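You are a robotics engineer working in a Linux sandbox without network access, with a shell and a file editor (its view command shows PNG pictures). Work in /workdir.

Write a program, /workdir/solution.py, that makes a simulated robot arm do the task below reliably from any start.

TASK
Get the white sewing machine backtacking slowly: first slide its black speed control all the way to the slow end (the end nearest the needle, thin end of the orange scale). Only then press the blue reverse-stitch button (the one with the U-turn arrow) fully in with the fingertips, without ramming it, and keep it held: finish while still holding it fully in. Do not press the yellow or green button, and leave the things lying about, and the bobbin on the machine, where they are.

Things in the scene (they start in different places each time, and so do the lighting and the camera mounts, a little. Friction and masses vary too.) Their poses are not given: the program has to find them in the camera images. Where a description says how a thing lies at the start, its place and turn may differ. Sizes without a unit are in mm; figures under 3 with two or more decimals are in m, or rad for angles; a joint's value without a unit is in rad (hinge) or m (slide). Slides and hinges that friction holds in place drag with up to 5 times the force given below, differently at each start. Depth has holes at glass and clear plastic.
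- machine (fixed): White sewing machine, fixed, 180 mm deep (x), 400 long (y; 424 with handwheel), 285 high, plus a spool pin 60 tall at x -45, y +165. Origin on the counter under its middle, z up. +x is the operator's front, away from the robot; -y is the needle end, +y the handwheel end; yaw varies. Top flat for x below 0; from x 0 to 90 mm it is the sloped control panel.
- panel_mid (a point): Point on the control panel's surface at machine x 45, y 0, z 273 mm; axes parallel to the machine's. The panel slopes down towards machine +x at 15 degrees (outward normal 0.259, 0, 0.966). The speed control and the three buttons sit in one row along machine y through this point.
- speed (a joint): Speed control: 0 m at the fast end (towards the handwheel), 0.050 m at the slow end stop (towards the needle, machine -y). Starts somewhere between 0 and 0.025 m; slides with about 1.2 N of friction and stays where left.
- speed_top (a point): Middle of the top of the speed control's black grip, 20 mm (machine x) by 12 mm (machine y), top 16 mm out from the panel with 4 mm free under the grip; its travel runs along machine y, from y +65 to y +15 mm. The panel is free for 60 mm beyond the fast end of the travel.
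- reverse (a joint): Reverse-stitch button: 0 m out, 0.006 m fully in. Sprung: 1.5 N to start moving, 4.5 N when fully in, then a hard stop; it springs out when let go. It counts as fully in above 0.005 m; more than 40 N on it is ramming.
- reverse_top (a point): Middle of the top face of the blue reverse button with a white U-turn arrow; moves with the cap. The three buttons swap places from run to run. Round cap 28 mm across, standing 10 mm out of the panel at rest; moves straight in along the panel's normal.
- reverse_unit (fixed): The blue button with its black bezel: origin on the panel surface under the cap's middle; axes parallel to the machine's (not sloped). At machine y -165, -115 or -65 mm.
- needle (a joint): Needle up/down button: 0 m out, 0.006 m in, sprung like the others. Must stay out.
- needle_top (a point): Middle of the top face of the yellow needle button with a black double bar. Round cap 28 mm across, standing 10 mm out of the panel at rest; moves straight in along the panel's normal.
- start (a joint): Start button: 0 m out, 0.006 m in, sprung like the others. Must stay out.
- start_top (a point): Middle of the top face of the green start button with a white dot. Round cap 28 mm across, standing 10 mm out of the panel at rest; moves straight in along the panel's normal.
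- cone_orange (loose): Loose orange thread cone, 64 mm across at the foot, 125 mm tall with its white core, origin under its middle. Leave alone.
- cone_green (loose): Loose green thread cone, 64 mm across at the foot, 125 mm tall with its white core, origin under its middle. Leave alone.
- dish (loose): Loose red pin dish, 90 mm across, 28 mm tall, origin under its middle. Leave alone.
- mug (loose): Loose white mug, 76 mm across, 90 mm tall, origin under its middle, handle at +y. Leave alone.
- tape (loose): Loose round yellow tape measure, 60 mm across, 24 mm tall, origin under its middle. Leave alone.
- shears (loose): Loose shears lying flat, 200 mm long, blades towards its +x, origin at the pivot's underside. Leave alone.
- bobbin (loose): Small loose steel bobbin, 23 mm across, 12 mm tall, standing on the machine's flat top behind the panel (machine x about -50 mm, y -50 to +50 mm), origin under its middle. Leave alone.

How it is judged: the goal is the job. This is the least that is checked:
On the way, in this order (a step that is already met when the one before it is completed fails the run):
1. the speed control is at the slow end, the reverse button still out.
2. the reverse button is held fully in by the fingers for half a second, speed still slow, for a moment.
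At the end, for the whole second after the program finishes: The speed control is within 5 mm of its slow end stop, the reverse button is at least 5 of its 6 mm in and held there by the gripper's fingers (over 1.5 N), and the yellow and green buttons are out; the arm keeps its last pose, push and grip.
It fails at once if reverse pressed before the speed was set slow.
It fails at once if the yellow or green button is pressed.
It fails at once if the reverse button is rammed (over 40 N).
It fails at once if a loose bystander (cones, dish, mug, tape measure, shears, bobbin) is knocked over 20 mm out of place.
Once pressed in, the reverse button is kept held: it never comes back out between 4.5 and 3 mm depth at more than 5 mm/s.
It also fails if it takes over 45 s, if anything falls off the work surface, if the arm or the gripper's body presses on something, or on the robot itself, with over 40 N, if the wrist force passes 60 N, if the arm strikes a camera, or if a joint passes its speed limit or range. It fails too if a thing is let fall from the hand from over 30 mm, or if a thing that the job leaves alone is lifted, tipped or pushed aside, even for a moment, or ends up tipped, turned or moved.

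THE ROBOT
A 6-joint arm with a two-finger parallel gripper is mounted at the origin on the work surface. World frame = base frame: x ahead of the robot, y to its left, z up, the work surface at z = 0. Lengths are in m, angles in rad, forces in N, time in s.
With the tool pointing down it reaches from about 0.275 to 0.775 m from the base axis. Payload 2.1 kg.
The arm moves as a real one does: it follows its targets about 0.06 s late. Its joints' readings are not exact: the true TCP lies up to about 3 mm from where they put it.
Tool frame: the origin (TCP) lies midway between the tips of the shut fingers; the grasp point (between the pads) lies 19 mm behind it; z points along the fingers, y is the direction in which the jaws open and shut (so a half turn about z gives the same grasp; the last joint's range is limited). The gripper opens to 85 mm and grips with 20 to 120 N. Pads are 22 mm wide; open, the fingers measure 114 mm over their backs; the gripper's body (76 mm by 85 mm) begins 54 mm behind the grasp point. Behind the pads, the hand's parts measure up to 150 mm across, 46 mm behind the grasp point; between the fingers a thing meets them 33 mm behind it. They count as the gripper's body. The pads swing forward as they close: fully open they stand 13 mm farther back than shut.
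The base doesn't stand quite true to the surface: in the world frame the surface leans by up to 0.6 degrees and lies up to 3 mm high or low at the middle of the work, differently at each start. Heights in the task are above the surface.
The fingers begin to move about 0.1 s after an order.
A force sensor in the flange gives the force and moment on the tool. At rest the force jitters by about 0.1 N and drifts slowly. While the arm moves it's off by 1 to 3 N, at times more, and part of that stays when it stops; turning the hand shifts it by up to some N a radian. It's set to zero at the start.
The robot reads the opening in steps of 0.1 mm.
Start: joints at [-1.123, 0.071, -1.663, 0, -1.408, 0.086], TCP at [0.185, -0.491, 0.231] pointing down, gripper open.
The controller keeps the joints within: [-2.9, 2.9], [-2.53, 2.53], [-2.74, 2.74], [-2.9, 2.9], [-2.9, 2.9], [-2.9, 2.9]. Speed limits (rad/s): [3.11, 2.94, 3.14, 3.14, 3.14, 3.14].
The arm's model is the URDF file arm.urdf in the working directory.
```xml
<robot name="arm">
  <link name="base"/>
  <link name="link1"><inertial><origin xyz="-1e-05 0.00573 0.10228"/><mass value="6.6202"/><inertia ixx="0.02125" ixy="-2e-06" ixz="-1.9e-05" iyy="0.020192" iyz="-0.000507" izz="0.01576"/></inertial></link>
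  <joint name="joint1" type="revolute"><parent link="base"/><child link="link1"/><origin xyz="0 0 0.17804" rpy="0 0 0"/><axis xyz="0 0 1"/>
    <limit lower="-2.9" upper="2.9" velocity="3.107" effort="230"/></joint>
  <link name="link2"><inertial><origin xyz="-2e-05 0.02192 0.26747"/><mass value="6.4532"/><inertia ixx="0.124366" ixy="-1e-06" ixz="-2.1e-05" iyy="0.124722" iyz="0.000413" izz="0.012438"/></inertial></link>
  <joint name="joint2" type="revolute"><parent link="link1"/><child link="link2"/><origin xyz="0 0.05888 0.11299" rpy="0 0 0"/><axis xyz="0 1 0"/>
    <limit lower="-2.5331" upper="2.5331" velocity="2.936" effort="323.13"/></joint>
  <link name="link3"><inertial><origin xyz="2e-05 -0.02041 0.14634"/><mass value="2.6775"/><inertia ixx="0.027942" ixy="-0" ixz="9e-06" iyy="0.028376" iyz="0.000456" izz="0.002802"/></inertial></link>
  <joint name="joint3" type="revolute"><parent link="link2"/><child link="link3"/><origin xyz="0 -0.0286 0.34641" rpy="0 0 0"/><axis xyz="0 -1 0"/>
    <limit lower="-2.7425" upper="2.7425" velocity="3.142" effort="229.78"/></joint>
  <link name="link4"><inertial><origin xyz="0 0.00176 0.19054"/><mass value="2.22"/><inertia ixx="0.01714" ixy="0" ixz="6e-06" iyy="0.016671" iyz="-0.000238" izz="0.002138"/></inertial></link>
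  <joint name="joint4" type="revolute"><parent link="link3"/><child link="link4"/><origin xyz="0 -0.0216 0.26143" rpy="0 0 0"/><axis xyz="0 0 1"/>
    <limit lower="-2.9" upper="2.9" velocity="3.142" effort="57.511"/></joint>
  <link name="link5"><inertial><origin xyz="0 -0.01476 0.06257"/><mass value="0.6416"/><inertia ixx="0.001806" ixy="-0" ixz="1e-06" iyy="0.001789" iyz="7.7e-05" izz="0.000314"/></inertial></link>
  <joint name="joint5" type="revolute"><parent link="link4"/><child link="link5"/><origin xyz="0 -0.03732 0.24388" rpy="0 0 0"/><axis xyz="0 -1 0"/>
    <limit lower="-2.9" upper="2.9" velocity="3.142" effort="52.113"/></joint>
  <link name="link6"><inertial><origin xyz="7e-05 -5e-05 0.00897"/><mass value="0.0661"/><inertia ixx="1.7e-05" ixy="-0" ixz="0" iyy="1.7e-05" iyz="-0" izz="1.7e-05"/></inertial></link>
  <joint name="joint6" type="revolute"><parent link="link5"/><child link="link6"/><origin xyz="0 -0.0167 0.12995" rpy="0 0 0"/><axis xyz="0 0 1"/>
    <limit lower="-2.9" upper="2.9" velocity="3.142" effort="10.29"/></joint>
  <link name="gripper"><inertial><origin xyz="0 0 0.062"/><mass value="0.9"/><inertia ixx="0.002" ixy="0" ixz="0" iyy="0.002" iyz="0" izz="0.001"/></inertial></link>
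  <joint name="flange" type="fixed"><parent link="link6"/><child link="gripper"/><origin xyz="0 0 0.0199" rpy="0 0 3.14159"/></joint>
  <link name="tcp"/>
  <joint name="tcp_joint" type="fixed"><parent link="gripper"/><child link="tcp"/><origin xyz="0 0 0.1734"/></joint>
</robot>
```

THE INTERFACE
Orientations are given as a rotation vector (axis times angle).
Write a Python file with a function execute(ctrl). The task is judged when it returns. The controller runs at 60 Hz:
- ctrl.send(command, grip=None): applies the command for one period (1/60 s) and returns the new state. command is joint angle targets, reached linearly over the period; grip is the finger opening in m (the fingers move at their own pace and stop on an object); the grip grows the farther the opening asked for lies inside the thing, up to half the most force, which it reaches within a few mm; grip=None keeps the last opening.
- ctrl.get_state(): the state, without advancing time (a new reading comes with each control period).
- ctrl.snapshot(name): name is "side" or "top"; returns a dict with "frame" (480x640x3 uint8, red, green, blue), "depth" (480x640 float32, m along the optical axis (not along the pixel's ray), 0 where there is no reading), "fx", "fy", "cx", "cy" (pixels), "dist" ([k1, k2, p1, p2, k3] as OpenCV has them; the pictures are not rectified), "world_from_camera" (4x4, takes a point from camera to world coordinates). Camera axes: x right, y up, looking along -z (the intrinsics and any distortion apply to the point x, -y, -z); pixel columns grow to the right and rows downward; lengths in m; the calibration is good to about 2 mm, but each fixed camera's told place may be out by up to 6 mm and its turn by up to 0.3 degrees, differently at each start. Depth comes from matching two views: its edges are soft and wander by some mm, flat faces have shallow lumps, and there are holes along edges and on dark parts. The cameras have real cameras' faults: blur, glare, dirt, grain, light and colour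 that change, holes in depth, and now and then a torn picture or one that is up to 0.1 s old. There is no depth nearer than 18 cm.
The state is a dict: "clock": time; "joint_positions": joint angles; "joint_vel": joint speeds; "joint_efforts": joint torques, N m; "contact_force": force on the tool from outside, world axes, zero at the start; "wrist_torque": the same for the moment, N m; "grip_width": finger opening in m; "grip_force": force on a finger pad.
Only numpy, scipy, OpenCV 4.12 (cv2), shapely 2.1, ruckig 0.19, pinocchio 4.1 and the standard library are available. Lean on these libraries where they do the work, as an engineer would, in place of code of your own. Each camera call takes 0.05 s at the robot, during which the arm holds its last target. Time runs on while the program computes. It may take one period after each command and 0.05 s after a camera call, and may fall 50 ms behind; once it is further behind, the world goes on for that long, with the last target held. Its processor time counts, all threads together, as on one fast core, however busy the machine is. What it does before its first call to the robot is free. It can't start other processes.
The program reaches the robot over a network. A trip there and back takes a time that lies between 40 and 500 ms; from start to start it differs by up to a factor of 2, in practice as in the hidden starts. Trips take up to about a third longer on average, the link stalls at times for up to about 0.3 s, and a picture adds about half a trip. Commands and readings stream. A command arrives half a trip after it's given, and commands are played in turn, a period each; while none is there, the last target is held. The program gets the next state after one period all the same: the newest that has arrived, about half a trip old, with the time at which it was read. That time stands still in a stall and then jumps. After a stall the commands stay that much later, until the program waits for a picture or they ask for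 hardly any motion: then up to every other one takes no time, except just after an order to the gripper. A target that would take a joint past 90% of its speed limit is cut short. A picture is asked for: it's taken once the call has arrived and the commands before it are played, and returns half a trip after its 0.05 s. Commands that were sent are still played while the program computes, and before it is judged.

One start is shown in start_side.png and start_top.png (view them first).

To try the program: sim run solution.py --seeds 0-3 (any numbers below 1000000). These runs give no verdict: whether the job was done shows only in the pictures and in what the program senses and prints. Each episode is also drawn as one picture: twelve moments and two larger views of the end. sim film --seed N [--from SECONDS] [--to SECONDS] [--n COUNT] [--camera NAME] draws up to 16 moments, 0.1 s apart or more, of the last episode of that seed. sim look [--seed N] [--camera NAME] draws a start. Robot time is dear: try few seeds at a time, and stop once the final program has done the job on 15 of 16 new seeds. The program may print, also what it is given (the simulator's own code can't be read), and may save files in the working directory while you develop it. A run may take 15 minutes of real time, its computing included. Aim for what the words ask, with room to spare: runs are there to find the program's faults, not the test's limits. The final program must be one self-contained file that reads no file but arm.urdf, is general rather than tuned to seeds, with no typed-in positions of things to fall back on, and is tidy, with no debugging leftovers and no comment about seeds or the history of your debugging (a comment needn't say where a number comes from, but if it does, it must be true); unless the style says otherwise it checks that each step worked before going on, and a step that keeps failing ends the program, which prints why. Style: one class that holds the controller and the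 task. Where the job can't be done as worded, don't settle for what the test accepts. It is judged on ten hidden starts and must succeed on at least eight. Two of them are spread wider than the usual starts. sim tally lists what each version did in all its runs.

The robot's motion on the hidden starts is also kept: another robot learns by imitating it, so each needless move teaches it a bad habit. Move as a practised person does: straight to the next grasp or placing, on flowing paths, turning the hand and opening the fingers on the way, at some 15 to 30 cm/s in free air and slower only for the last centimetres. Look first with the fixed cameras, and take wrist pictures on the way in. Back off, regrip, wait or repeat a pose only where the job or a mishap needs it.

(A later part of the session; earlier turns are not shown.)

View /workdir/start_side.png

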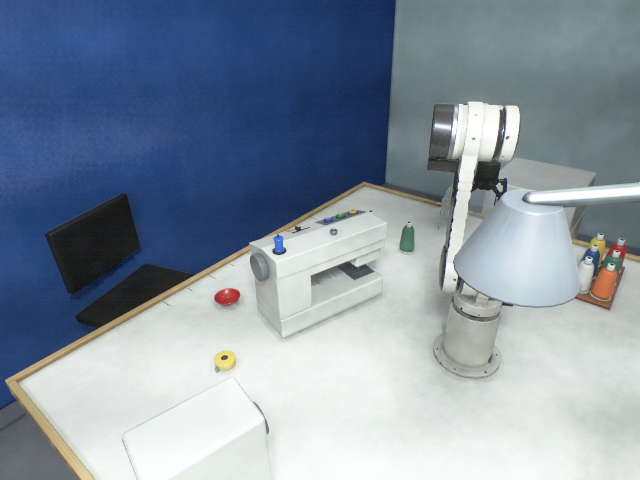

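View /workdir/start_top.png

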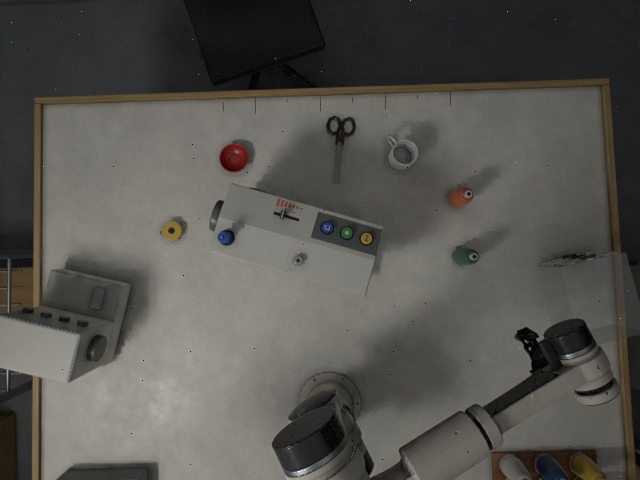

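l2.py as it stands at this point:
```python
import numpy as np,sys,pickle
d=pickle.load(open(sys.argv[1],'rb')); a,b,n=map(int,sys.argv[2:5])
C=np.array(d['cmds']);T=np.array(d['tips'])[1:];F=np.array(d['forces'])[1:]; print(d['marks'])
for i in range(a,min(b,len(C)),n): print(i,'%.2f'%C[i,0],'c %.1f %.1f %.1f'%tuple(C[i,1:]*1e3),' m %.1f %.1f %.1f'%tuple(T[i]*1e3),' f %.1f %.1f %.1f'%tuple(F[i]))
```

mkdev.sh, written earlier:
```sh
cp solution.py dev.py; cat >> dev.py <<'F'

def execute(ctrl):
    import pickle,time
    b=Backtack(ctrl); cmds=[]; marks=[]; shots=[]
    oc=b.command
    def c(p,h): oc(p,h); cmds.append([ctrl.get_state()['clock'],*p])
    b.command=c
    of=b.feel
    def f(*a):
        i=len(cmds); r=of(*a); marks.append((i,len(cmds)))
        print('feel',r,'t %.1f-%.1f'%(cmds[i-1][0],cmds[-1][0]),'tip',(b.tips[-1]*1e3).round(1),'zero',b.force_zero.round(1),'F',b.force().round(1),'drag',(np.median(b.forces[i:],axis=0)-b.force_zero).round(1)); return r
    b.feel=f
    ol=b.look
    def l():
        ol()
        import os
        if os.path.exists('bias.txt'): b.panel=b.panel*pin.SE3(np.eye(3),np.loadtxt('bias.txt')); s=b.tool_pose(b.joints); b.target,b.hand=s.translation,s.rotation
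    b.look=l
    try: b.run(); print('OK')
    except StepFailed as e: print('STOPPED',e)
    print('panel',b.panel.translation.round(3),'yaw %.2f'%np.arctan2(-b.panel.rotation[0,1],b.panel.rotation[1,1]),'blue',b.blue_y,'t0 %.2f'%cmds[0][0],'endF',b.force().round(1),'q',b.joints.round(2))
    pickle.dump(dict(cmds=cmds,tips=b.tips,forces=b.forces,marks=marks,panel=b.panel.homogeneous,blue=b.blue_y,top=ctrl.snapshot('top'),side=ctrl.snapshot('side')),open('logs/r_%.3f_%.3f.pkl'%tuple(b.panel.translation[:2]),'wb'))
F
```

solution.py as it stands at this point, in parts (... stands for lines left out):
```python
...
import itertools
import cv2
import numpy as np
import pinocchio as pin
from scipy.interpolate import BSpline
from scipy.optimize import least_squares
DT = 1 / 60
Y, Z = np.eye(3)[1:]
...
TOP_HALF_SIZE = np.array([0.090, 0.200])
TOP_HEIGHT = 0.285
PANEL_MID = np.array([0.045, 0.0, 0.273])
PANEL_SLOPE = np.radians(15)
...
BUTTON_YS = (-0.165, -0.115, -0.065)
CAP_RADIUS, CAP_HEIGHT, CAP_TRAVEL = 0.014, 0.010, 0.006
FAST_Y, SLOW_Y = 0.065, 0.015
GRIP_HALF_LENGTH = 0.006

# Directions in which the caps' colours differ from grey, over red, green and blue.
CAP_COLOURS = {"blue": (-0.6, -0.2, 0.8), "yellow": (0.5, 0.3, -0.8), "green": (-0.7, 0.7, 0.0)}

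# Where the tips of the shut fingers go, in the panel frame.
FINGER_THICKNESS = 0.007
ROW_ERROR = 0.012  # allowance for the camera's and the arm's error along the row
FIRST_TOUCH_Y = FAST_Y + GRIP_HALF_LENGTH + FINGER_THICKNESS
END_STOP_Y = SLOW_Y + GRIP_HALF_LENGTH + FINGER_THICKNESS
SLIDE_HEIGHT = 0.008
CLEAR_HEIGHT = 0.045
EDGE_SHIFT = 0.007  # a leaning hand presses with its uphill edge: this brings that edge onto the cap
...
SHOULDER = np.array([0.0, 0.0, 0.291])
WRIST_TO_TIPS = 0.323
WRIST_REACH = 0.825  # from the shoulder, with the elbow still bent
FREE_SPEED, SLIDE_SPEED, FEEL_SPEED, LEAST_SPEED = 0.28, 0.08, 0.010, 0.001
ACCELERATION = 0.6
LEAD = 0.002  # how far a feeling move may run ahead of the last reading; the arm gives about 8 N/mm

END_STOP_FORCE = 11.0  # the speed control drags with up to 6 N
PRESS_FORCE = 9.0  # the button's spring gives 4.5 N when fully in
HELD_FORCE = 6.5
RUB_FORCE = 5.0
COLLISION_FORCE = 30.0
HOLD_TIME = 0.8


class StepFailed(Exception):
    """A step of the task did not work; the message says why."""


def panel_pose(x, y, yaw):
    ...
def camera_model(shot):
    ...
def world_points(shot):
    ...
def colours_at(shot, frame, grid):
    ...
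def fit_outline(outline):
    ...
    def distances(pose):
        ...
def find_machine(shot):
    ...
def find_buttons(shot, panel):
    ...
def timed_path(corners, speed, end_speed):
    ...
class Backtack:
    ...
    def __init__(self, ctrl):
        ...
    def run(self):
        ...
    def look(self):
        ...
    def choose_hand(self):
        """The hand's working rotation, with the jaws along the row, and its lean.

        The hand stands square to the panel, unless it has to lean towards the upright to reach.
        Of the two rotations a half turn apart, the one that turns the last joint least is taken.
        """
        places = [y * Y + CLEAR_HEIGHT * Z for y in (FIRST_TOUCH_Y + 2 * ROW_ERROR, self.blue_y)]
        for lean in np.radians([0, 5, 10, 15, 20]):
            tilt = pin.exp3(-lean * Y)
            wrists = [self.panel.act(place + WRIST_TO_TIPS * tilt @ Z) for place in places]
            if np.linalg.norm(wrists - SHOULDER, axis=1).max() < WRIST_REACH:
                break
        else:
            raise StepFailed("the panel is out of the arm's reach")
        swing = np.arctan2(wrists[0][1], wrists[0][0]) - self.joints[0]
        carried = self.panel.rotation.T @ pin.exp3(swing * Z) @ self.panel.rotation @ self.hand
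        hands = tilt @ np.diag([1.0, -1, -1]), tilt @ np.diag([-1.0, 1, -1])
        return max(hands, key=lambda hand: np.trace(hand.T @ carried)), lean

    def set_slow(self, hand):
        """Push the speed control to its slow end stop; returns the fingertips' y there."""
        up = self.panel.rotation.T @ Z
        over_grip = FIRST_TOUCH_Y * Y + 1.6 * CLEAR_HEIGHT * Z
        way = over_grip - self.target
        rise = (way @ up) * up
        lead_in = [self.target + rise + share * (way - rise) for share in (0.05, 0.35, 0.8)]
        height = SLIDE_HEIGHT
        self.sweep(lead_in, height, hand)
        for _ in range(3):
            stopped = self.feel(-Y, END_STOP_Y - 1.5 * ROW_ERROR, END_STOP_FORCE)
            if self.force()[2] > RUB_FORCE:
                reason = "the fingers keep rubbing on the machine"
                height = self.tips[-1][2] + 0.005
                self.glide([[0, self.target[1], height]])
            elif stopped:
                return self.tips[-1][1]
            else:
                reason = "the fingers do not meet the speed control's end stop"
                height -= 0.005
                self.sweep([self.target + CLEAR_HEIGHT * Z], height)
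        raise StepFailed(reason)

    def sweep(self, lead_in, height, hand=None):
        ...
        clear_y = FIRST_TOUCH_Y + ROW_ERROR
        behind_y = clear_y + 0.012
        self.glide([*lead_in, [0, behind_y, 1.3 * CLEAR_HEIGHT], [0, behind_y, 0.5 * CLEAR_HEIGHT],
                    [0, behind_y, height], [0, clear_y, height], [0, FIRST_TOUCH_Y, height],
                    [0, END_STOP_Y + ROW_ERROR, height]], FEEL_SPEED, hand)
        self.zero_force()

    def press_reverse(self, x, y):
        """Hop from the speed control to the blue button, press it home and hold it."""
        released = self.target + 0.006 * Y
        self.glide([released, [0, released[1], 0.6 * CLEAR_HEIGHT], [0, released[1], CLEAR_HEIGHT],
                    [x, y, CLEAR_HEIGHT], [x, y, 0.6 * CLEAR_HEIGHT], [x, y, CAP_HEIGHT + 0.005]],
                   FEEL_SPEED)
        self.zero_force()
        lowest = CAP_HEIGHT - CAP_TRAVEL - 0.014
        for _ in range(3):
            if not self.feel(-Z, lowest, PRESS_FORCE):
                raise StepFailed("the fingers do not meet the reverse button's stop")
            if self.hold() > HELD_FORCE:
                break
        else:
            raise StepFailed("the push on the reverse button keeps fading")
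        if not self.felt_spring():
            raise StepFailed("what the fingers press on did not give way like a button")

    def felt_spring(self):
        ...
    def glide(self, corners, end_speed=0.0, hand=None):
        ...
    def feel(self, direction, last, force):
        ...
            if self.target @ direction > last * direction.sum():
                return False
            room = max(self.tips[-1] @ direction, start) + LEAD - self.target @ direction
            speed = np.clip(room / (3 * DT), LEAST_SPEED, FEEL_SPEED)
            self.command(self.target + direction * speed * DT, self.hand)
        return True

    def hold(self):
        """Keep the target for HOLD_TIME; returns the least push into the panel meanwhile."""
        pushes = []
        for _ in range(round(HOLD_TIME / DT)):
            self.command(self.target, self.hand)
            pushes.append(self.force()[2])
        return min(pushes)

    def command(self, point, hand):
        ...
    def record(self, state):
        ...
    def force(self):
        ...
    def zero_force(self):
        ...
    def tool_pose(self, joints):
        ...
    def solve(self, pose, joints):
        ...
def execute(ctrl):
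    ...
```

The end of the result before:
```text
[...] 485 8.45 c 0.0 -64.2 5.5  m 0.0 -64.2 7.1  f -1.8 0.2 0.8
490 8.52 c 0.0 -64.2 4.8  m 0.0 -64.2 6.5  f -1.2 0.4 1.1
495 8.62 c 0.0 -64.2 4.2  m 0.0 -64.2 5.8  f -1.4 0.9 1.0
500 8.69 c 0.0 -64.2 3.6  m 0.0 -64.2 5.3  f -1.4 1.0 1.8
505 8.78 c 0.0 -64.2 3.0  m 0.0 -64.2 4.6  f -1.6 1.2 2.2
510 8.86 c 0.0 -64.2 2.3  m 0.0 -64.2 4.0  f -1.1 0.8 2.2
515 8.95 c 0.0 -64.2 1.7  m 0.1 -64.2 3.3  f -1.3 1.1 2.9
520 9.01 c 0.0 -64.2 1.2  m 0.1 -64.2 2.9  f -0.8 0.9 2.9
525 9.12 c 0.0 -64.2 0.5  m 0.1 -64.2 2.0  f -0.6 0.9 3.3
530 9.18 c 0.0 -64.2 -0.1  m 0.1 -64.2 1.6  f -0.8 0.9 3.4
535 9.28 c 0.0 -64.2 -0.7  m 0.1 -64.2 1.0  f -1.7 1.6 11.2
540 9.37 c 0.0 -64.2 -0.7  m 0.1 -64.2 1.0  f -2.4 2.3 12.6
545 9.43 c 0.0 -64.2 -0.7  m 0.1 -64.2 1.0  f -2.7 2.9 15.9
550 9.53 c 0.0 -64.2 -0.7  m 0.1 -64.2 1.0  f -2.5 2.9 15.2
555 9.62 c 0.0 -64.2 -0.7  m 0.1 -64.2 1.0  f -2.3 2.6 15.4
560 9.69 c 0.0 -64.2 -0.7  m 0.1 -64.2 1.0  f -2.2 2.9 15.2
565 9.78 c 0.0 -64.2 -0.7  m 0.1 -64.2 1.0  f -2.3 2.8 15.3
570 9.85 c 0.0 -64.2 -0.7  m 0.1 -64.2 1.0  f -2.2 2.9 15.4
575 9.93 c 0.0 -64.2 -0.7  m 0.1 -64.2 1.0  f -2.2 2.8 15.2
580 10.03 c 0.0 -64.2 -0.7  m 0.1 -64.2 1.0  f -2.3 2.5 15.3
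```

```bash
cd /workdir; python - <<'E'
s=open('solution.py').read()
def r(a,b):
    global s
    assert s.count(a)==1,a
    s=s.replace(a,b)
i=s.index("        height = SLIDE_HEIGHT\n"); j=s.index("    def press_reverse")
s=s[:i]+'''        for height in SLIDE_HEIGHT - np.array([0, 0.005, 0.010]):
            self.sweep(lead_in, height, hand)
            if self.feel(-Y, END_STOP_Y - 1.5 * ROW_ERROR, END_STOP_FORCE):
                return self.tips[-1][1]
            lead_in = [self.target + CLEAR_HEIGHT * Z]  # passed over the grip: go back, lower
        raise StepFailed("the fingers do not meet the speed control's end stop")

    def sweep(self, lead_in, height, hand):
        """Come down behind the speed control and carry it to just short of its end stop."""
        clear_y = FIRST_TOUCH_Y + ROW_ERROR
        behind_y = clear_y + 0.012
        first = len(self.tips)
        self.glide([*lead_in, [0, behind_y, 1.3 * CLEAR_HEIGHT], [0, behind_y, 0.5 * CLEAR_HEIGHT],
                    [0, behind_y, height], [0, clear_y, height], [0, FIRST_TOUCH_Y, height],
                    [0, END_STOP_Y + ROW_ERROR, height]], FEEL_SPEED, hand)
        self.zero_force()

        # Rubbing on the panel could pass for the end stop, so rise off it if the landing touched.
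        tips, forces = np.array(self.tips[first:]), np.array(self.forces[first:]) - self.force_zero
        landed = ((np.abs(tips[:, 0]) < CAP_RADIUS) & (tips[:, 2] < height + 0.005)
                  & (tips[:, 1] > FIRST_TOUCH_Y + ROW_ERROR / 2))
        if landed.any() and np.median(forces[landed, 2]) > RUB_FORCE:
            self.glide([[0, self.target[1], np.median(tips[landed, 2]) + 0.003]])
            self.hold(SETTLE_TIME)

'''+s[j:]
r("RUB_FORCE = 5.0","RUB_FORCE = 3.0")
r("HOLD_TIME = 0.8","HOLD_TIME, SETTLE_TIME = 0.8, 0.5")
r("self.hold() >","self.hold(HOLD_TIME) >")
r('''def hold(self):
        """Keep the target for HOLD_TIME;''','''def hold(self, duration):
        """Keep the target for a time;''')
r("round(HOLD_TIME / DT)","round(duration / DT)")
r("CAP_HEIGHT + 0.005]]","CAP_HEIGHT + 0.003]]")
open('solution.py','w').write(s)
E
sh mkdev.sh; sim run dev.py --seeds 4-7;  sim run dev.py --seeds 0
```

```text
seed 4: ran (11.64 s)
  peaks (forces smoothed over 0.04 s; joint_speed as a share of its limit): {'wrist_N': 18.04, 'joint_speed': 0.21}
  printed:
    feel True t 5.0-6.4 tip [ 0.  34.5  8. ] zero [ 4.2 -0.8  0.3] F [-0.1 11.3  2.5] drag [-0.   3.3  2.1]
    feel True t 8.1-9.0 tip [-1.000e-01 -1.586e+02  8.800e+00] zero [ 3.9 -0.4  1.1] F [-5.  -1.5 10.9] drag [-3.5 -1.2  3. ]
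    OK
    panel [0.547 0.119 0.273] yaw -0.25 blue -0.165 t0 0.47 endF [-5.7 -1.8 16.8] q [-0.02  0.25 -1.38  0.06 -1.76  0.24]
seed 5: ran (12.86 s)
  peaks (forces smoothed over 0.04 s; joint_speed as a share of its limit): {'wrist_N': 17.08, 'joint_speed': 0.24}
  printed:
    feel True t 5.3-6.9 tip [-0.1 31.1  8. ] zero [ 0.  -2.   1.7] F [-2.4 11.1  1.8] drag [-1.5  2.2  1.6]
    feel True t 8.4-10.3 tip [ 1.000e-01 -1.119e+02  3.800e+00] zero [-0.3 -2.6  0.4] F [-0.1  1.3  9.7] drag [-0.   0.3  2.6]
    OK
    panel [0.501 0.22  0.274] yaw 0.04 blue -0.115 t0 0.52 endF [-1.   1.9 16.8] q [ 0.26  0.28 -1.36  0.06 -1.76  0.23]
seed 6: ran (12.1 s)
  peaks (forces smoothed over 0.04 s; joint_speed as a share of its limit): {'wrist_N': 15.52, 'joint_speed': 0.26}
  printed:
    feel True t 6.0-7.1 tip [ 0.  35.   8.1] zero [-3.8 -0.5 -0.1] F [-2.8 11.   4.8] drag [-3.   2.4  4.4]
    feel True t 8.6-9.5 tip [  -0.  -107.9    6.6] zero [-4.7 -1.2  0.1] F [-2.   2.7  9.6] drag [-1.5  1.7  2.8]
    OK
    panel [0.587 0.124 0.273] yaw -0.15 blue -0.115 t0 1.34 endF [-2.1  2.4 13.8] q [ 0.08  0.44 -1.15  0.06 -1.81  0.23]
seed 7: ran (11.3 s)
  peaks (forces smoothed over 0.04 s; joint_speed as a share of its limit): {'wrist_N': 16.24, 'joint_speed': 0.23}
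  printed:
    feel True t 5.3-6.5 tip [-0.  35.   8.1] zero [-1.7  1.7  0. ] F [-2.3 11.1  4.1] drag [-1.7  1.6  3.3]
    feel True t 7.9-8.8 tip [  0.  -57.9   6.5] zero [-1.2  1.1 -0.3] F [-3.1  2.4 10.4] drag [-2.3  0.3  2.4]
    OK
    panel [0.503 0.215 0.274] yaw -0.05 blue -0.065 t0 0.54 endF [-3.4  1.5 14.9] q [ 0.33  0.29 -1.34  0.1  -1.76  0.38]
seed 4 drawn, picture: /workdir/pics/film_14_4.png
seed 5 drawn, picture: /workdir/pics/film_14_5.png
seed 6 drawn, picture: /workdir/pics/film_14_6.png
seed 7 drawn, picture: /workdir/pics/film_14_7.png
4 run
seed 0: ran (11.76 s)
  peaks (forces smoothed over 0.04 s; joint_speed as a share of its limit): {'wrist_N': 17.18, 'joint_speed': 0.21}
  printed:
    feel True t 4.8-6.5 tip [ 0.2 29.9  8.2] zero [-5.1 -3.   0. ] F [ 0.6 11.5  5.8] drag [1.  3.1 5.4]
    feel True t 8.0-9.1 tip [ 1.00e-01 -1.13e+02  5.80e+00] zero [-5.7 -3.1  0.4] F [-0.4  3.9  9.2] drag [-0.1  1.7  2.3]
    OK
    panel [0.513 0.062 0.273] yaw -0.31 blue -0.115 t0 0.42 endF [-1.2  2.8 16. ] q [-0.05  0.17 -1.48  0.07 -1.74  0.27]
seed 0 drawn, picture: /workdir/pics/film_15_0.png
1 run
```

View /workdir/pics/film_14_4.png

```bash
cd /workdir; cat > e.py <<'E'
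import pickle,glob,sys,os
from solution import *
rows=[]
for f in sorted(glob.glob('logs/r_*.pkl'),key=os.path.getmtime)[-int(sys.argv[1]):]:
    d=pickle.load(open(f,'rb')); P=pin.SE3(d['panel'])
    ys,xs=np.meshgrid(np.arange(.1,-.2,-.0006),np.arange(.05,-.11,-.0006))
    im=colours_at(d['top'],P,np.dstack([xs,ys,xs*0+.016])).astype(np.uint8)[...,::-1].copy()
    u=int((.1-.015)/.0006); cv2.line(im,(u,30),(u,55),(0,0,255),1);cv2.line(im,(u,110),(u,135),(0,0,255),1)
    cv2.putText(im,f[7:-4],(5,255),0,.6,(0,255,255),2)
    K,C=camera_model(d['side']); p=K@C.actInv(P.act(np.array([0,-.05,.01]))); p=p[:2]/p[2]
    s=cv2.resize(cv2.getRectSubPix(d['side']['frame'],(90,54),tuple(p))[...,::-1],(445,im.shape[0]),interpolation=cv2.INTER_CUBIC)
    rows.append(np.hstack([im,s]))
if len(rows)%2: rows.append(rows[0]*0)
cv2.imwrite('a.png',np.vstack([np.hstack(rows[i:i+2]) for i in range(0,len(rows),2)]))
E
python e.py 8
```

View /workdir/a.png

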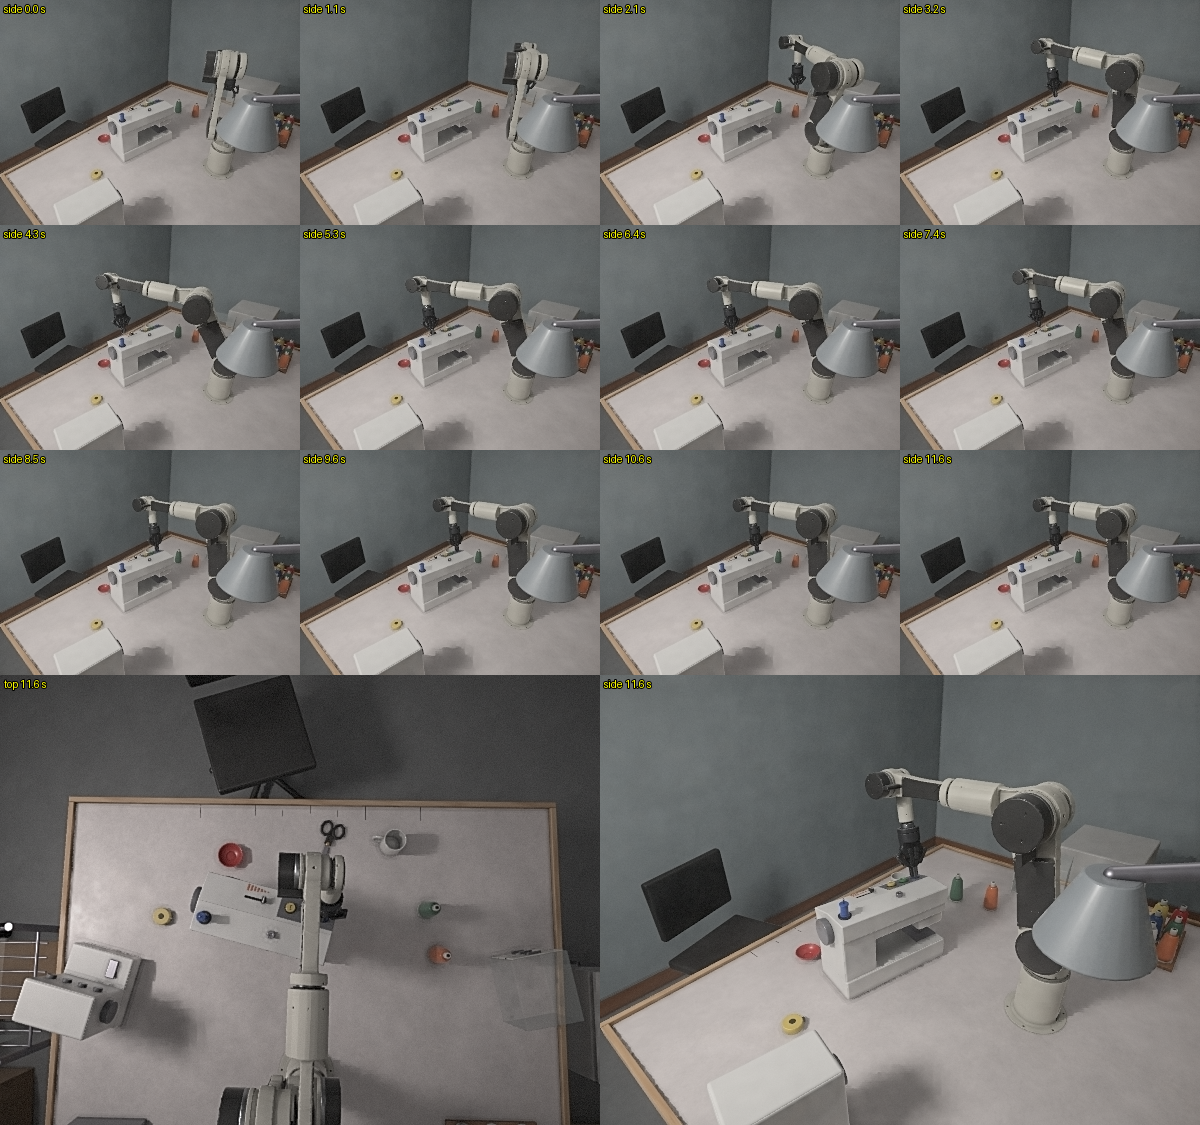

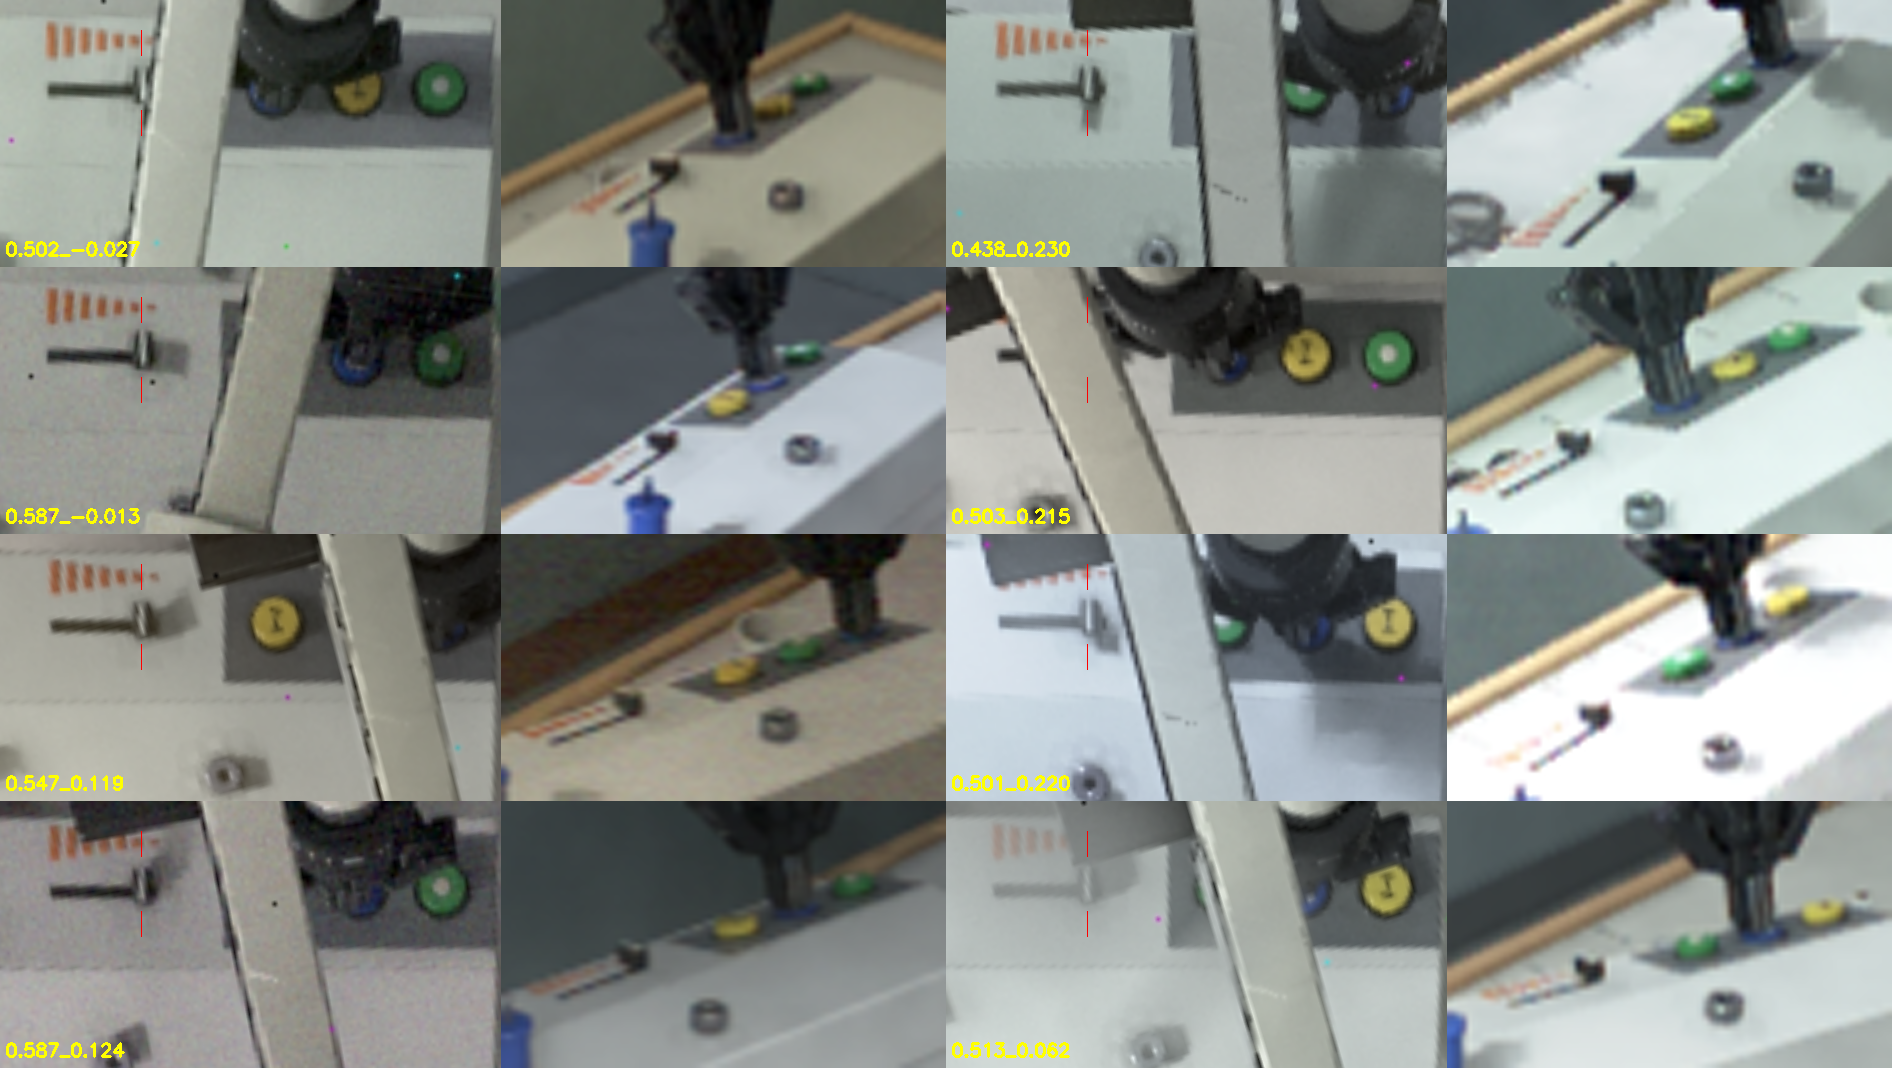

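```bash
cd /workdir; sed -i 's/^FINGER_THICKNESS = 0.007/FINGER_THICKNESS = 0.009/' solution.py; sh mkdev.sh
echo "0 0 0.006" > bias.txt; sim run dev.py --seeds 2
echo "0 0 -0.005" > bias.txt; sim run dev.py --seeds 4
rm bias.txt; sed -i 's/np.radians(\[0, 5, 10, 15, 20\])/np.radians([20])/' dev.py; sim run dev.py --seeds 6; python e.py 3
```

View /workdir/a.png

```text
seed 2: ran (22.37 s)
  peaks (forces smoothed over 0.04 s; joint_speed as a share of its limit): {'wrist_N': 16.03, 'joint_speed': 0.21}
  printed:
    feel False t 4.7-9.2 tip [ 0.  13.6  8. ] zero [0.  2.4 0.3] F [ 0.2 -0.6 -1. ] drag [-0.  -0.3 -0.7]
    feel True t 11.3-14.3 tip [-0.  24.7  3. ] zero [-0.1  1.9 -0.1] F [-0.7 11.2 -0.7] drag [-0.5  1.4 -1.2]
    feel True t 15.9-19.6 tip [ 1.000e-01 -1.204e+02 -6.000e+00] zero [-0.1  1.7  0.7] F [1.3 0.6 9.4] drag [ 0.4  0.1 -0.6]
    OK
    panel [ 0.589 -0.012  0.28 ] yaw 0.13 blue -0.115 t0 0.55 endF [ 1.3  0.8 15.1] q [-0.11  0.58 -1.   -0.06 -1.82 -0.25]
seed 2 drawn, picture: /workdir/pics/film_16_2.png
1 run
seed 4: ran (12.12 s)
  peaks (forces smoothed over 0.04 s; joint_speed as a share of its limit): {'wrist_N': 21.2, 'joint_speed': 0.21}
  printed:
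    feel True t 5.0-7.7 tip [ 0.1 34.9  8.8] zero [ 4.2 -0.8  0.3] F [ 0.8 11.   7.2] drag [0.6 9.6 7.4]
    feel True t 9.3-9.5 tip [  -0.2 -160.5   13.5] zero [ 3.9 -0.9  1.6] F [ 0.4 -0.8 14.1] drag [-0.2  0.6  1.4]
    OK
    panel [0.546 0.119 0.268] yaw -0.25 blue -0.165 t0 0.47 endF [-3.6 -2.  19.5] q [-0.02  0.25 -1.38  0.06 -1.76  0.24]
seed 4 drawn, picture: /workdir/pics/film_17_4.png
1 run
seed 6: ran (11.71 s, 0.05 s of it while the program computed)
  peaks (forces smoothed over 0.04 s; joint_speed as a share of its limit): {'wrist_N': 14.77, 'joint_speed': 0.22}
  printed:
    feel True t 5.7-7.0 tip [-0.1 35.2  8. ] zero [-3.5 -0.8 -0.6] F [ 1.2 11.1  0.3] drag [-0.1  2.9  1.3]
    feel True t 8.5-9.2 tip [   6.9 -109.7    9.7] zero [-4.  -1.4 -0.8] F [-5.4 -1.2  9.7] drag [-2.6 -1.5  3.7]
    OK
    panel [0.587 0.124 0.273] yaw -0.15 blue -0.115 t0 0.95 endF [-5.9 -2.6 12.1] q [ 0.11  0.13 -1.51 -0.02 -1.42  0.26]
seed 6 drawn, picture: /workdir/pics/film_18_6.png
1 run
```

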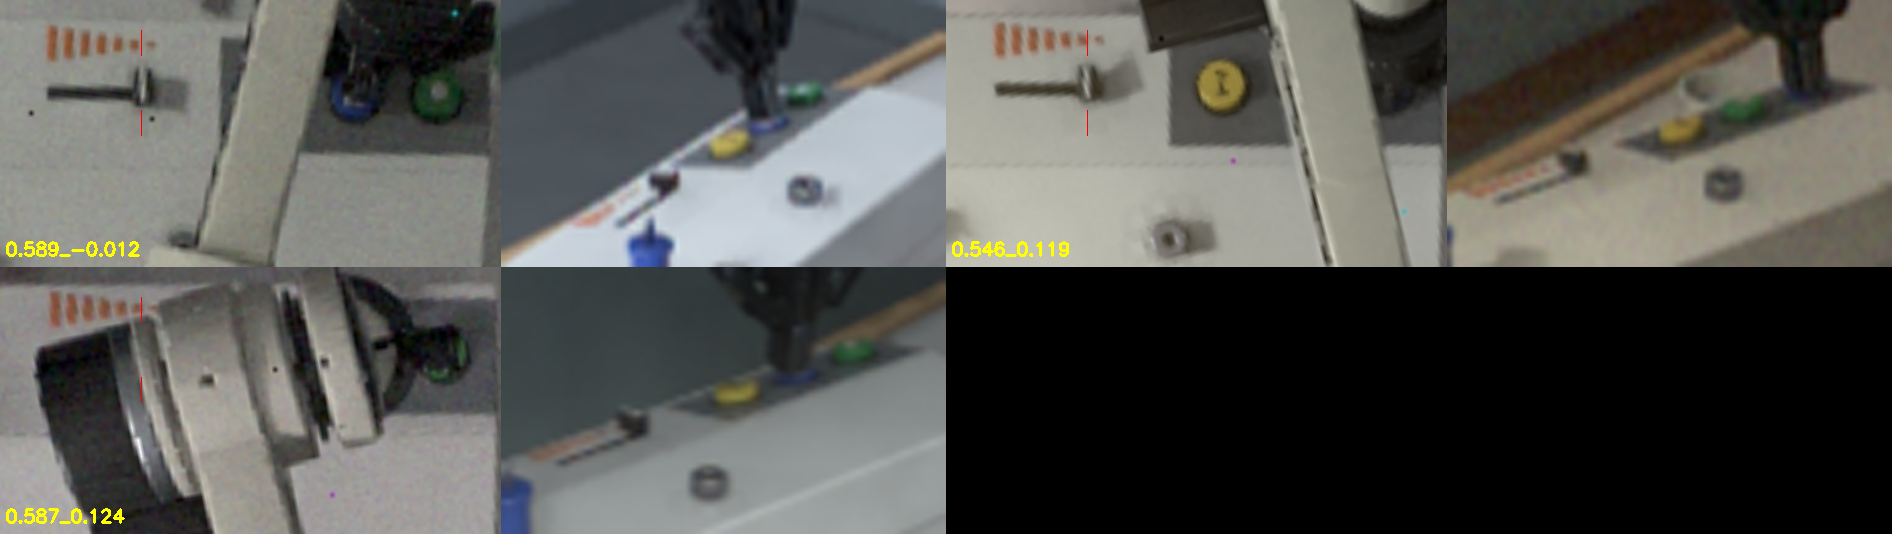

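```bash
cd /workdir; python l2.py logs/r_0.546*.pkl 200 300 2;python l2.py logs/r_0.546*.pkl 300 560 8; python l2.py logs/r_0.547*.pkl 220 360 5
```

```text
[(274, 432), (531, 542)]
200 3.81 c -1.7 96.7 43.9  m -12.5 52.6 57.7  f 3.4 -1.4 1.2
202 3.84 c -1.1 99.4 41.3  m -10.5 61.1 56.6  f 2.7 -0.1 2.1
204 3.88 c -0.6 101.4 38.6  m -8.5 69.1 55.2  f 3.3 0.7 -0.5
206 3.90 c -0.3 102.8 35.6  m -7.2 74.5 53.9  f 3.0 -0.3 -1.0
208 3.93 c -0.1 103.7 32.2  m -5.7 81.1 52.0  f 3.8 -0.1 1.1
210 3.97 c -0.0 104.0 28.2  m -4.4 86.7 49.9  f 4.2 -1.2 0.1
212 3.97 c 0.0 104.0 24.7  m -4.4 86.7 49.9  f 4.2 -1.2 0.1
214 3.97 c 0.0 104.0 21.8  m -4.4 86.7 49.9  f 4.2 -1.2 0.1
216 3.97 c 0.0 103.9 19.2  m -4.4 86.7 49.9  f 4.2 -1.2 0.1
218 3.97 c 0.0 103.8 16.5  m -4.4 86.7 49.9  f 4.2 -1.2 0.1
220 3.97 c 0.0 103.4 13.9  m -4.4 86.7 49.9  f 4.2 -1.2 0.1
222 3.97 c 0.0 102.7 11.6  m -4.4 86.7 49.9  f 4.2 -1.2 0.1
224 4.20 c 0.0 101.6 10.0  m -0.6 103.5 33.1  f 4.1 -0.4 -0.3
226 4.23 c 0.0 100.1 9.0  m -0.8 103.2 33.1  f 4.2 -0.5 0.4
228 4.26 c 0.0 97.7 8.3  m -0.9 103.1 33.5  f 3.9 -0.7 0.7
230 4.31 c 0.0 95.1 8.1  m -0.1 103.6 33.2  f 3.4 -1.0 2.5
232 4.34 c 0.0 92.4 8.0  m 0.6 104.0 30.7  f 4.3 -0.1 1.3
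234 4.37 c 0.0 89.8 8.0  m 0.7 103.9 27.9  f 4.2 0.3 0.3
236 4.40 c 0.0 87.1 8.0  m 0.4 103.5 23.9  f 3.3 -0.5 0.7
238 4.43 c 0.0 84.5 8.0  m 0.0 103.2 20.3  f 4.4 -1.1 0.8
240 4.47 c 0.0 81.8 8.0  m -0.2 103.0 16.6  f 3.5 -0.2 0.3
242 4.51 c 0.0 79.1 8.0  m -0.2 102.9 14.0  f 4.6 0.3 0.6
244 4.54 c 0.0 76.5 8.0  m -0.3 102.5 11.6  f 4.1 0.5 -0.2
246 4.58 c 0.0 73.8 8.0  m -0.6 101.8 9.7  f 3.4 1.2 0.5
248 4.60 c 0.0 71.2 8.0  m -0.7 100.9 8.7  f 3.5 0.6 -0.1
250 4.63 c 0.0 68.5 8.0  m -0.7 100.3 8.4  f -0.6 19.3 21.3
252 4.64 c 0.0 65.8 8.0  m -0.7 100.3 8.4  f -2.1 20.6 22.0
254 4.67 c 0.0 63.2 8.0  m -0.7 98.5 8.6  f 4.5 0.9 0.7
256 4.72 c 0.0 60.5 8.0  m -0.8 93.1 8.6  f 4.3 -0.1 0.2
258 4.78 c 0.0 57.9 8.0  m -0.6 88.3 8.6  f 4.4 2.0 3.3
260 4.80 c 0.0 55.2 8.0  m -0.5 85.9 8.6  f 3.9 -0.2 2.5
262 4.83 c 0.0 52.5 8.0  m -0.4 82.8 8.6  f 3.6 5.6 7.1
264 4.86 c 0.0 49.9 8.0  m -0.3 81.0 8.6  f 3.5 6.3 7.1
266 4.89 c 0.0 47.2 8.0  m -0.2 78.3 8.6  f 3.9 4.2 3.9
268 4.94 c 0.0 44.9 8.0  m -0.1 74.3 8.6  f 2.8 7.2 7.2
270 4.96 c 0.0 43.3 8.0  m -0.0 73.1 8.6  f 2.9 6.2 6.4
272 4.99 c 0.0 42.3 8.0  m -0.0 70.4 8.6  f 4.0 4.9 4.9
274 5.03 c 0.0 41.8 8.0  m -0.0 67.1 8.6  f 3.3 7.6 7.1
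276 5.07 c 0.0 41.5 8.0  m -0.0 64.6 8.6  f 3.3 6.6 5.0
278 5.10 c 0.0 41.2 8.0  m -0.1 61.8 8.7  f 3.9 7.5 6.3
280 5.14 c 0.0 40.8 8.0  m -0.0 58.9 8.7  f 3.5 10.1 6.6
282 5.17 c 0.0 40.5 8.0  m -0.1 56.3 8.7  f 4.2 8.3 6.4
284 5.21 c 0.0 40.2 8.0  m -0.0 53.7 8.7  f 5.0 9.4 7.4
286 5.24 c 0.0 40.1 8.0  m -0.0 51.1 8.7  f 5.2 8.9 6.3
288 5.26 c 0.0 40.0 8.0  m -0.0 49.8 8.7  f 5.3 7.5 7.0
290 5.29 c 0.0 40.0 8.0  m -0.0 47.1 8.7  f 4.7 7.8 6.6
292 5.33 c 0.0 40.0 8.0  m 0.0 44.3 8.8  f 5.6 5.0 3.6
294 5.36 c 0.0 39.9 8.0  m 0.0 42.9 8.8  f 4.5 5.1 2.2
296 5.39 c 0.0 39.9 8.0  m 0.0 41.8 8.8  f 4.1 5.0 3.3
298 5.42 c 0.0 39.8 8.0  m 0.1 41.4 8.8  f 3.9 6.4 4.2
[(274, 432), (531, 542)]
300 5.45 c 0.0 39.6 8.0  m 0.1 41.3 8.8  f 3.5 7.6 5.0
308 5.61 c 0.0 39.2 8.0  m 0.1 41.0 8.8  f 4.3 8.8 7.0
316 5.74 c 0.0 38.9 8.0  m 0.1 40.7 8.8  f 4.4 9.3 7.9
324 5.88 c 0.0 38.4 8.0  m 0.1 40.1 8.8  f 4.6 8.6 7.1
332 6.00 c 0.0 37.9 8.0  m 0.1 39.8 8.8  f 4.6 9.1 7.5
340 6.12 c 0.0 37.6 8.0  m 0.1 39.4 8.8  f 4.9 8.9 7.1
348 6.28 c 0.0 37.1 8.0  m 0.1 38.9 8.8  f 4.6 8.9 7.8
356 6.40 c 0.0 36.7 8.0  m 0.1 38.6 8.8  f 4.6 7.9 8.0
364 6.52 c 0.0 36.4 8.0  m 0.1 38.3 8.8  f 4.7 8.9 8.0
372 6.67 c 0.0 36.0 8.0  m 0.1 37.8 8.8  f 4.7 8.7 8.1
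380 6.80 c 0.0 35.6 8.0  m 0.1 37.5 8.8  f 4.8 9.2 8.4
388 6.93 c 0.0 35.2 8.0  m 0.1 37.0 8.8  f 5.3 9.0 8.0
396 7.07 c 0.0 34.8 8.0  m 0.1 36.6 8.8  f 4.8 8.5 8.2
404 7.20 c 0.0 34.3 8.0  m 0.1 36.1 8.8  f 5.3 8.3 7.8
412 7.33 c 0.0 34.0 8.0  m 0.1 35.8 8.8  f 5.6 9.1 8.4
420 7.47 c 0.0 33.5 8.0  m 0.1 35.4 8.8  f 5.5 9.1 7.5
428 7.61 c 0.0 33.2 8.0  m 0.1 35.0 8.8  f 4.9 9.4 7.8
436 7.74 c 0.0 35.0 8.4  m 0.1 34.9 8.8  f 5.1 11.6 7.2
444 7.86 c 0.0 38.7 16.4  m 0.1 34.9 8.8  f 4.8 12.6 6.9
452 8.01 c 0.0 39.0 27.8  m -0.4 36.3 12.2  f 3.4 0.5 0.0
460 8.12 c 0.0 33.7 36.1  m 0.3 38.4 21.8  f 4.2 -0.8 0.1
468 8.28 c 0.0 16.1 40.8  m 0.3 37.4 33.9  f 3.6 0.9 1.0
476 8.41 c 0.0 -12.6 43.2  m 0.4 25.2 38.4  f 2.1 0.3 -0.0
484 8.54 c 0.0 -49.4 44.1  m 0.0 0.4 42.2  f 2.1 0.4 0.1
492 8.68 c 0.0 -86.6 43.5  m -0.5 -29.9 44.5  f 4.4 0.8 1.0
500 8.78 c 0.0 -121.4 41.2  m -0.6 -59.3 44.5  f 4.0 1.4 2.0
508 8.93 c 0.0 -145.9 36.4  m -0.7 -99.4 43.8  f 3.4 1.3 1.2
516 9.07 c 0.0 -157.7 27.9  m -0.7 -135.6 40.6  f 3.3 -1.0 2.1
524 9.21 c 0.0 -160.1 17.0  m -0.3 -154.6 34.0  f 3.3 -0.2 2.4
532 9.33 c 0.0 -160.1 12.7  m -0.1 -160.2 23.8  f 3.9 -0.1 1.8
540 9.47 c 0.0 -160.1 11.3  m -0.2 -160.4 13.7  f 4.3 -1.7 15.6
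548 9.60 c 0.0 -160.1 11.2  m -0.2 -160.4 13.7  f 1.3 -2.7 19.1
556 9.73 c 0.0 -160.1 11.2  m -0.2 -160.4 13.6  f 0.5 -3.0 21.5
[(274, 359), (458, 512)]
220 3.97 c 0.0 101.5 14.0  m -4.5 84.5 50.0  f 4.2 -1.2 0.1
225 4.22 c 0.0 99.0 9.5  m -0.7 101.3 33.1  f 4.5 -0.8 0.3
230 4.31 c 0.0 93.2 8.1  m -0.2 101.5 33.4  f 3.4 -1.0 2.5
235 4.38 c 0.0 86.5 8.0  m 0.6 101.7 26.0  f 3.6 -0.2 0.4
240 4.47 c 0.0 79.8 8.0  m -0.2 101.1 16.9  f 3.4 -0.2 0.4
245 4.56 c 0.0 73.2 8.0  m -0.4 100.2 10.8  f 3.4 1.2 -0.4
250 4.63 c 0.0 66.5 8.0  m -0.7 97.1 7.9  f 4.5 0.8 0.7
255 4.68 c 0.0 59.9 8.0  m -0.7 93.3 7.4  f 4.8 -0.1 -0.3
260 4.80 c 0.0 53.2 8.0  m -0.2 83.1 8.5  f 4.0 -0.8 1.8
265 4.88 c 0.0 46.6 8.0  m -0.0 76.9 8.7  f 4.1 1.2 1.7
270 4.96 c 0.0 41.3 8.0  m 0.0 70.2 8.5  f 2.9 -0.3 0.6
275 5.05 c 0.0 39.7 8.0  m 0.0 62.9 8.2  f 3.9 0.9 0.2
280 5.14 c 0.0 38.8 8.0  m 0.0 56.1 8.2  f 3.9 3.7 1.2
285 5.22 c 0.0 38.1 8.0  m 0.0 49.4 8.2  f 5.5 2.8 1.4
290 5.29 c 0.0 38.0 8.0  m 0.1 44.1 8.2  f 4.7 2.6 2.4
295 5.38 c 0.0 37.9 8.0  m 0.1 39.7 8.4  f 3.8 2.3 -0.1
300 5.45 c 0.0 37.2 8.0  m 0.1 38.9 8.4  f 4.3 2.7 0.0
305 5.55 c 0.0 36.9 8.0  m 0.0 38.6 8.1  f 3.8 2.5 3.3
310 5.64 c 0.0 36.4 8.0  m -0.0 38.3 7.9  f 4.1 2.9 3.1
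315 5.72 c 0.0 36.1 8.0  m -0.0 37.9 7.9  f 4.0 2.6 3.5
320 5.80 c 0.0 35.6 8.0  m -0.0 37.2 7.9  f 4.2 2.3 2.9
325 5.89 c 0.0 35.0 8.0  m -0.0 36.6 7.9  f 4.2 2.2 2.1
330 5.97 c 0.0 34.4 8.0  m -0.0 36.2 8.0  f 4.3 2.2 2.4
335 6.05 c 0.0 34.0 8.0  m 0.0 35.7 8.0  f 4.5 2.7 2.6
340 6.12 c 0.0 33.4 8.0  m 0.0 35.1 8.0  f 4.4 2.1 2.1
345 6.19 c 0.0 32.9 8.0  m 0.0 34.8 8.0  f 3.5 5.1 2.2
350 6.31 c 0.0 32.7 8.0  m 0.0 34.6 8.0  f 3.9 7.7 2.3
355 6.38 c 0.0 32.6 8.0  m 0.0 34.5 8.0  f 4.3 9.3 3.0
```

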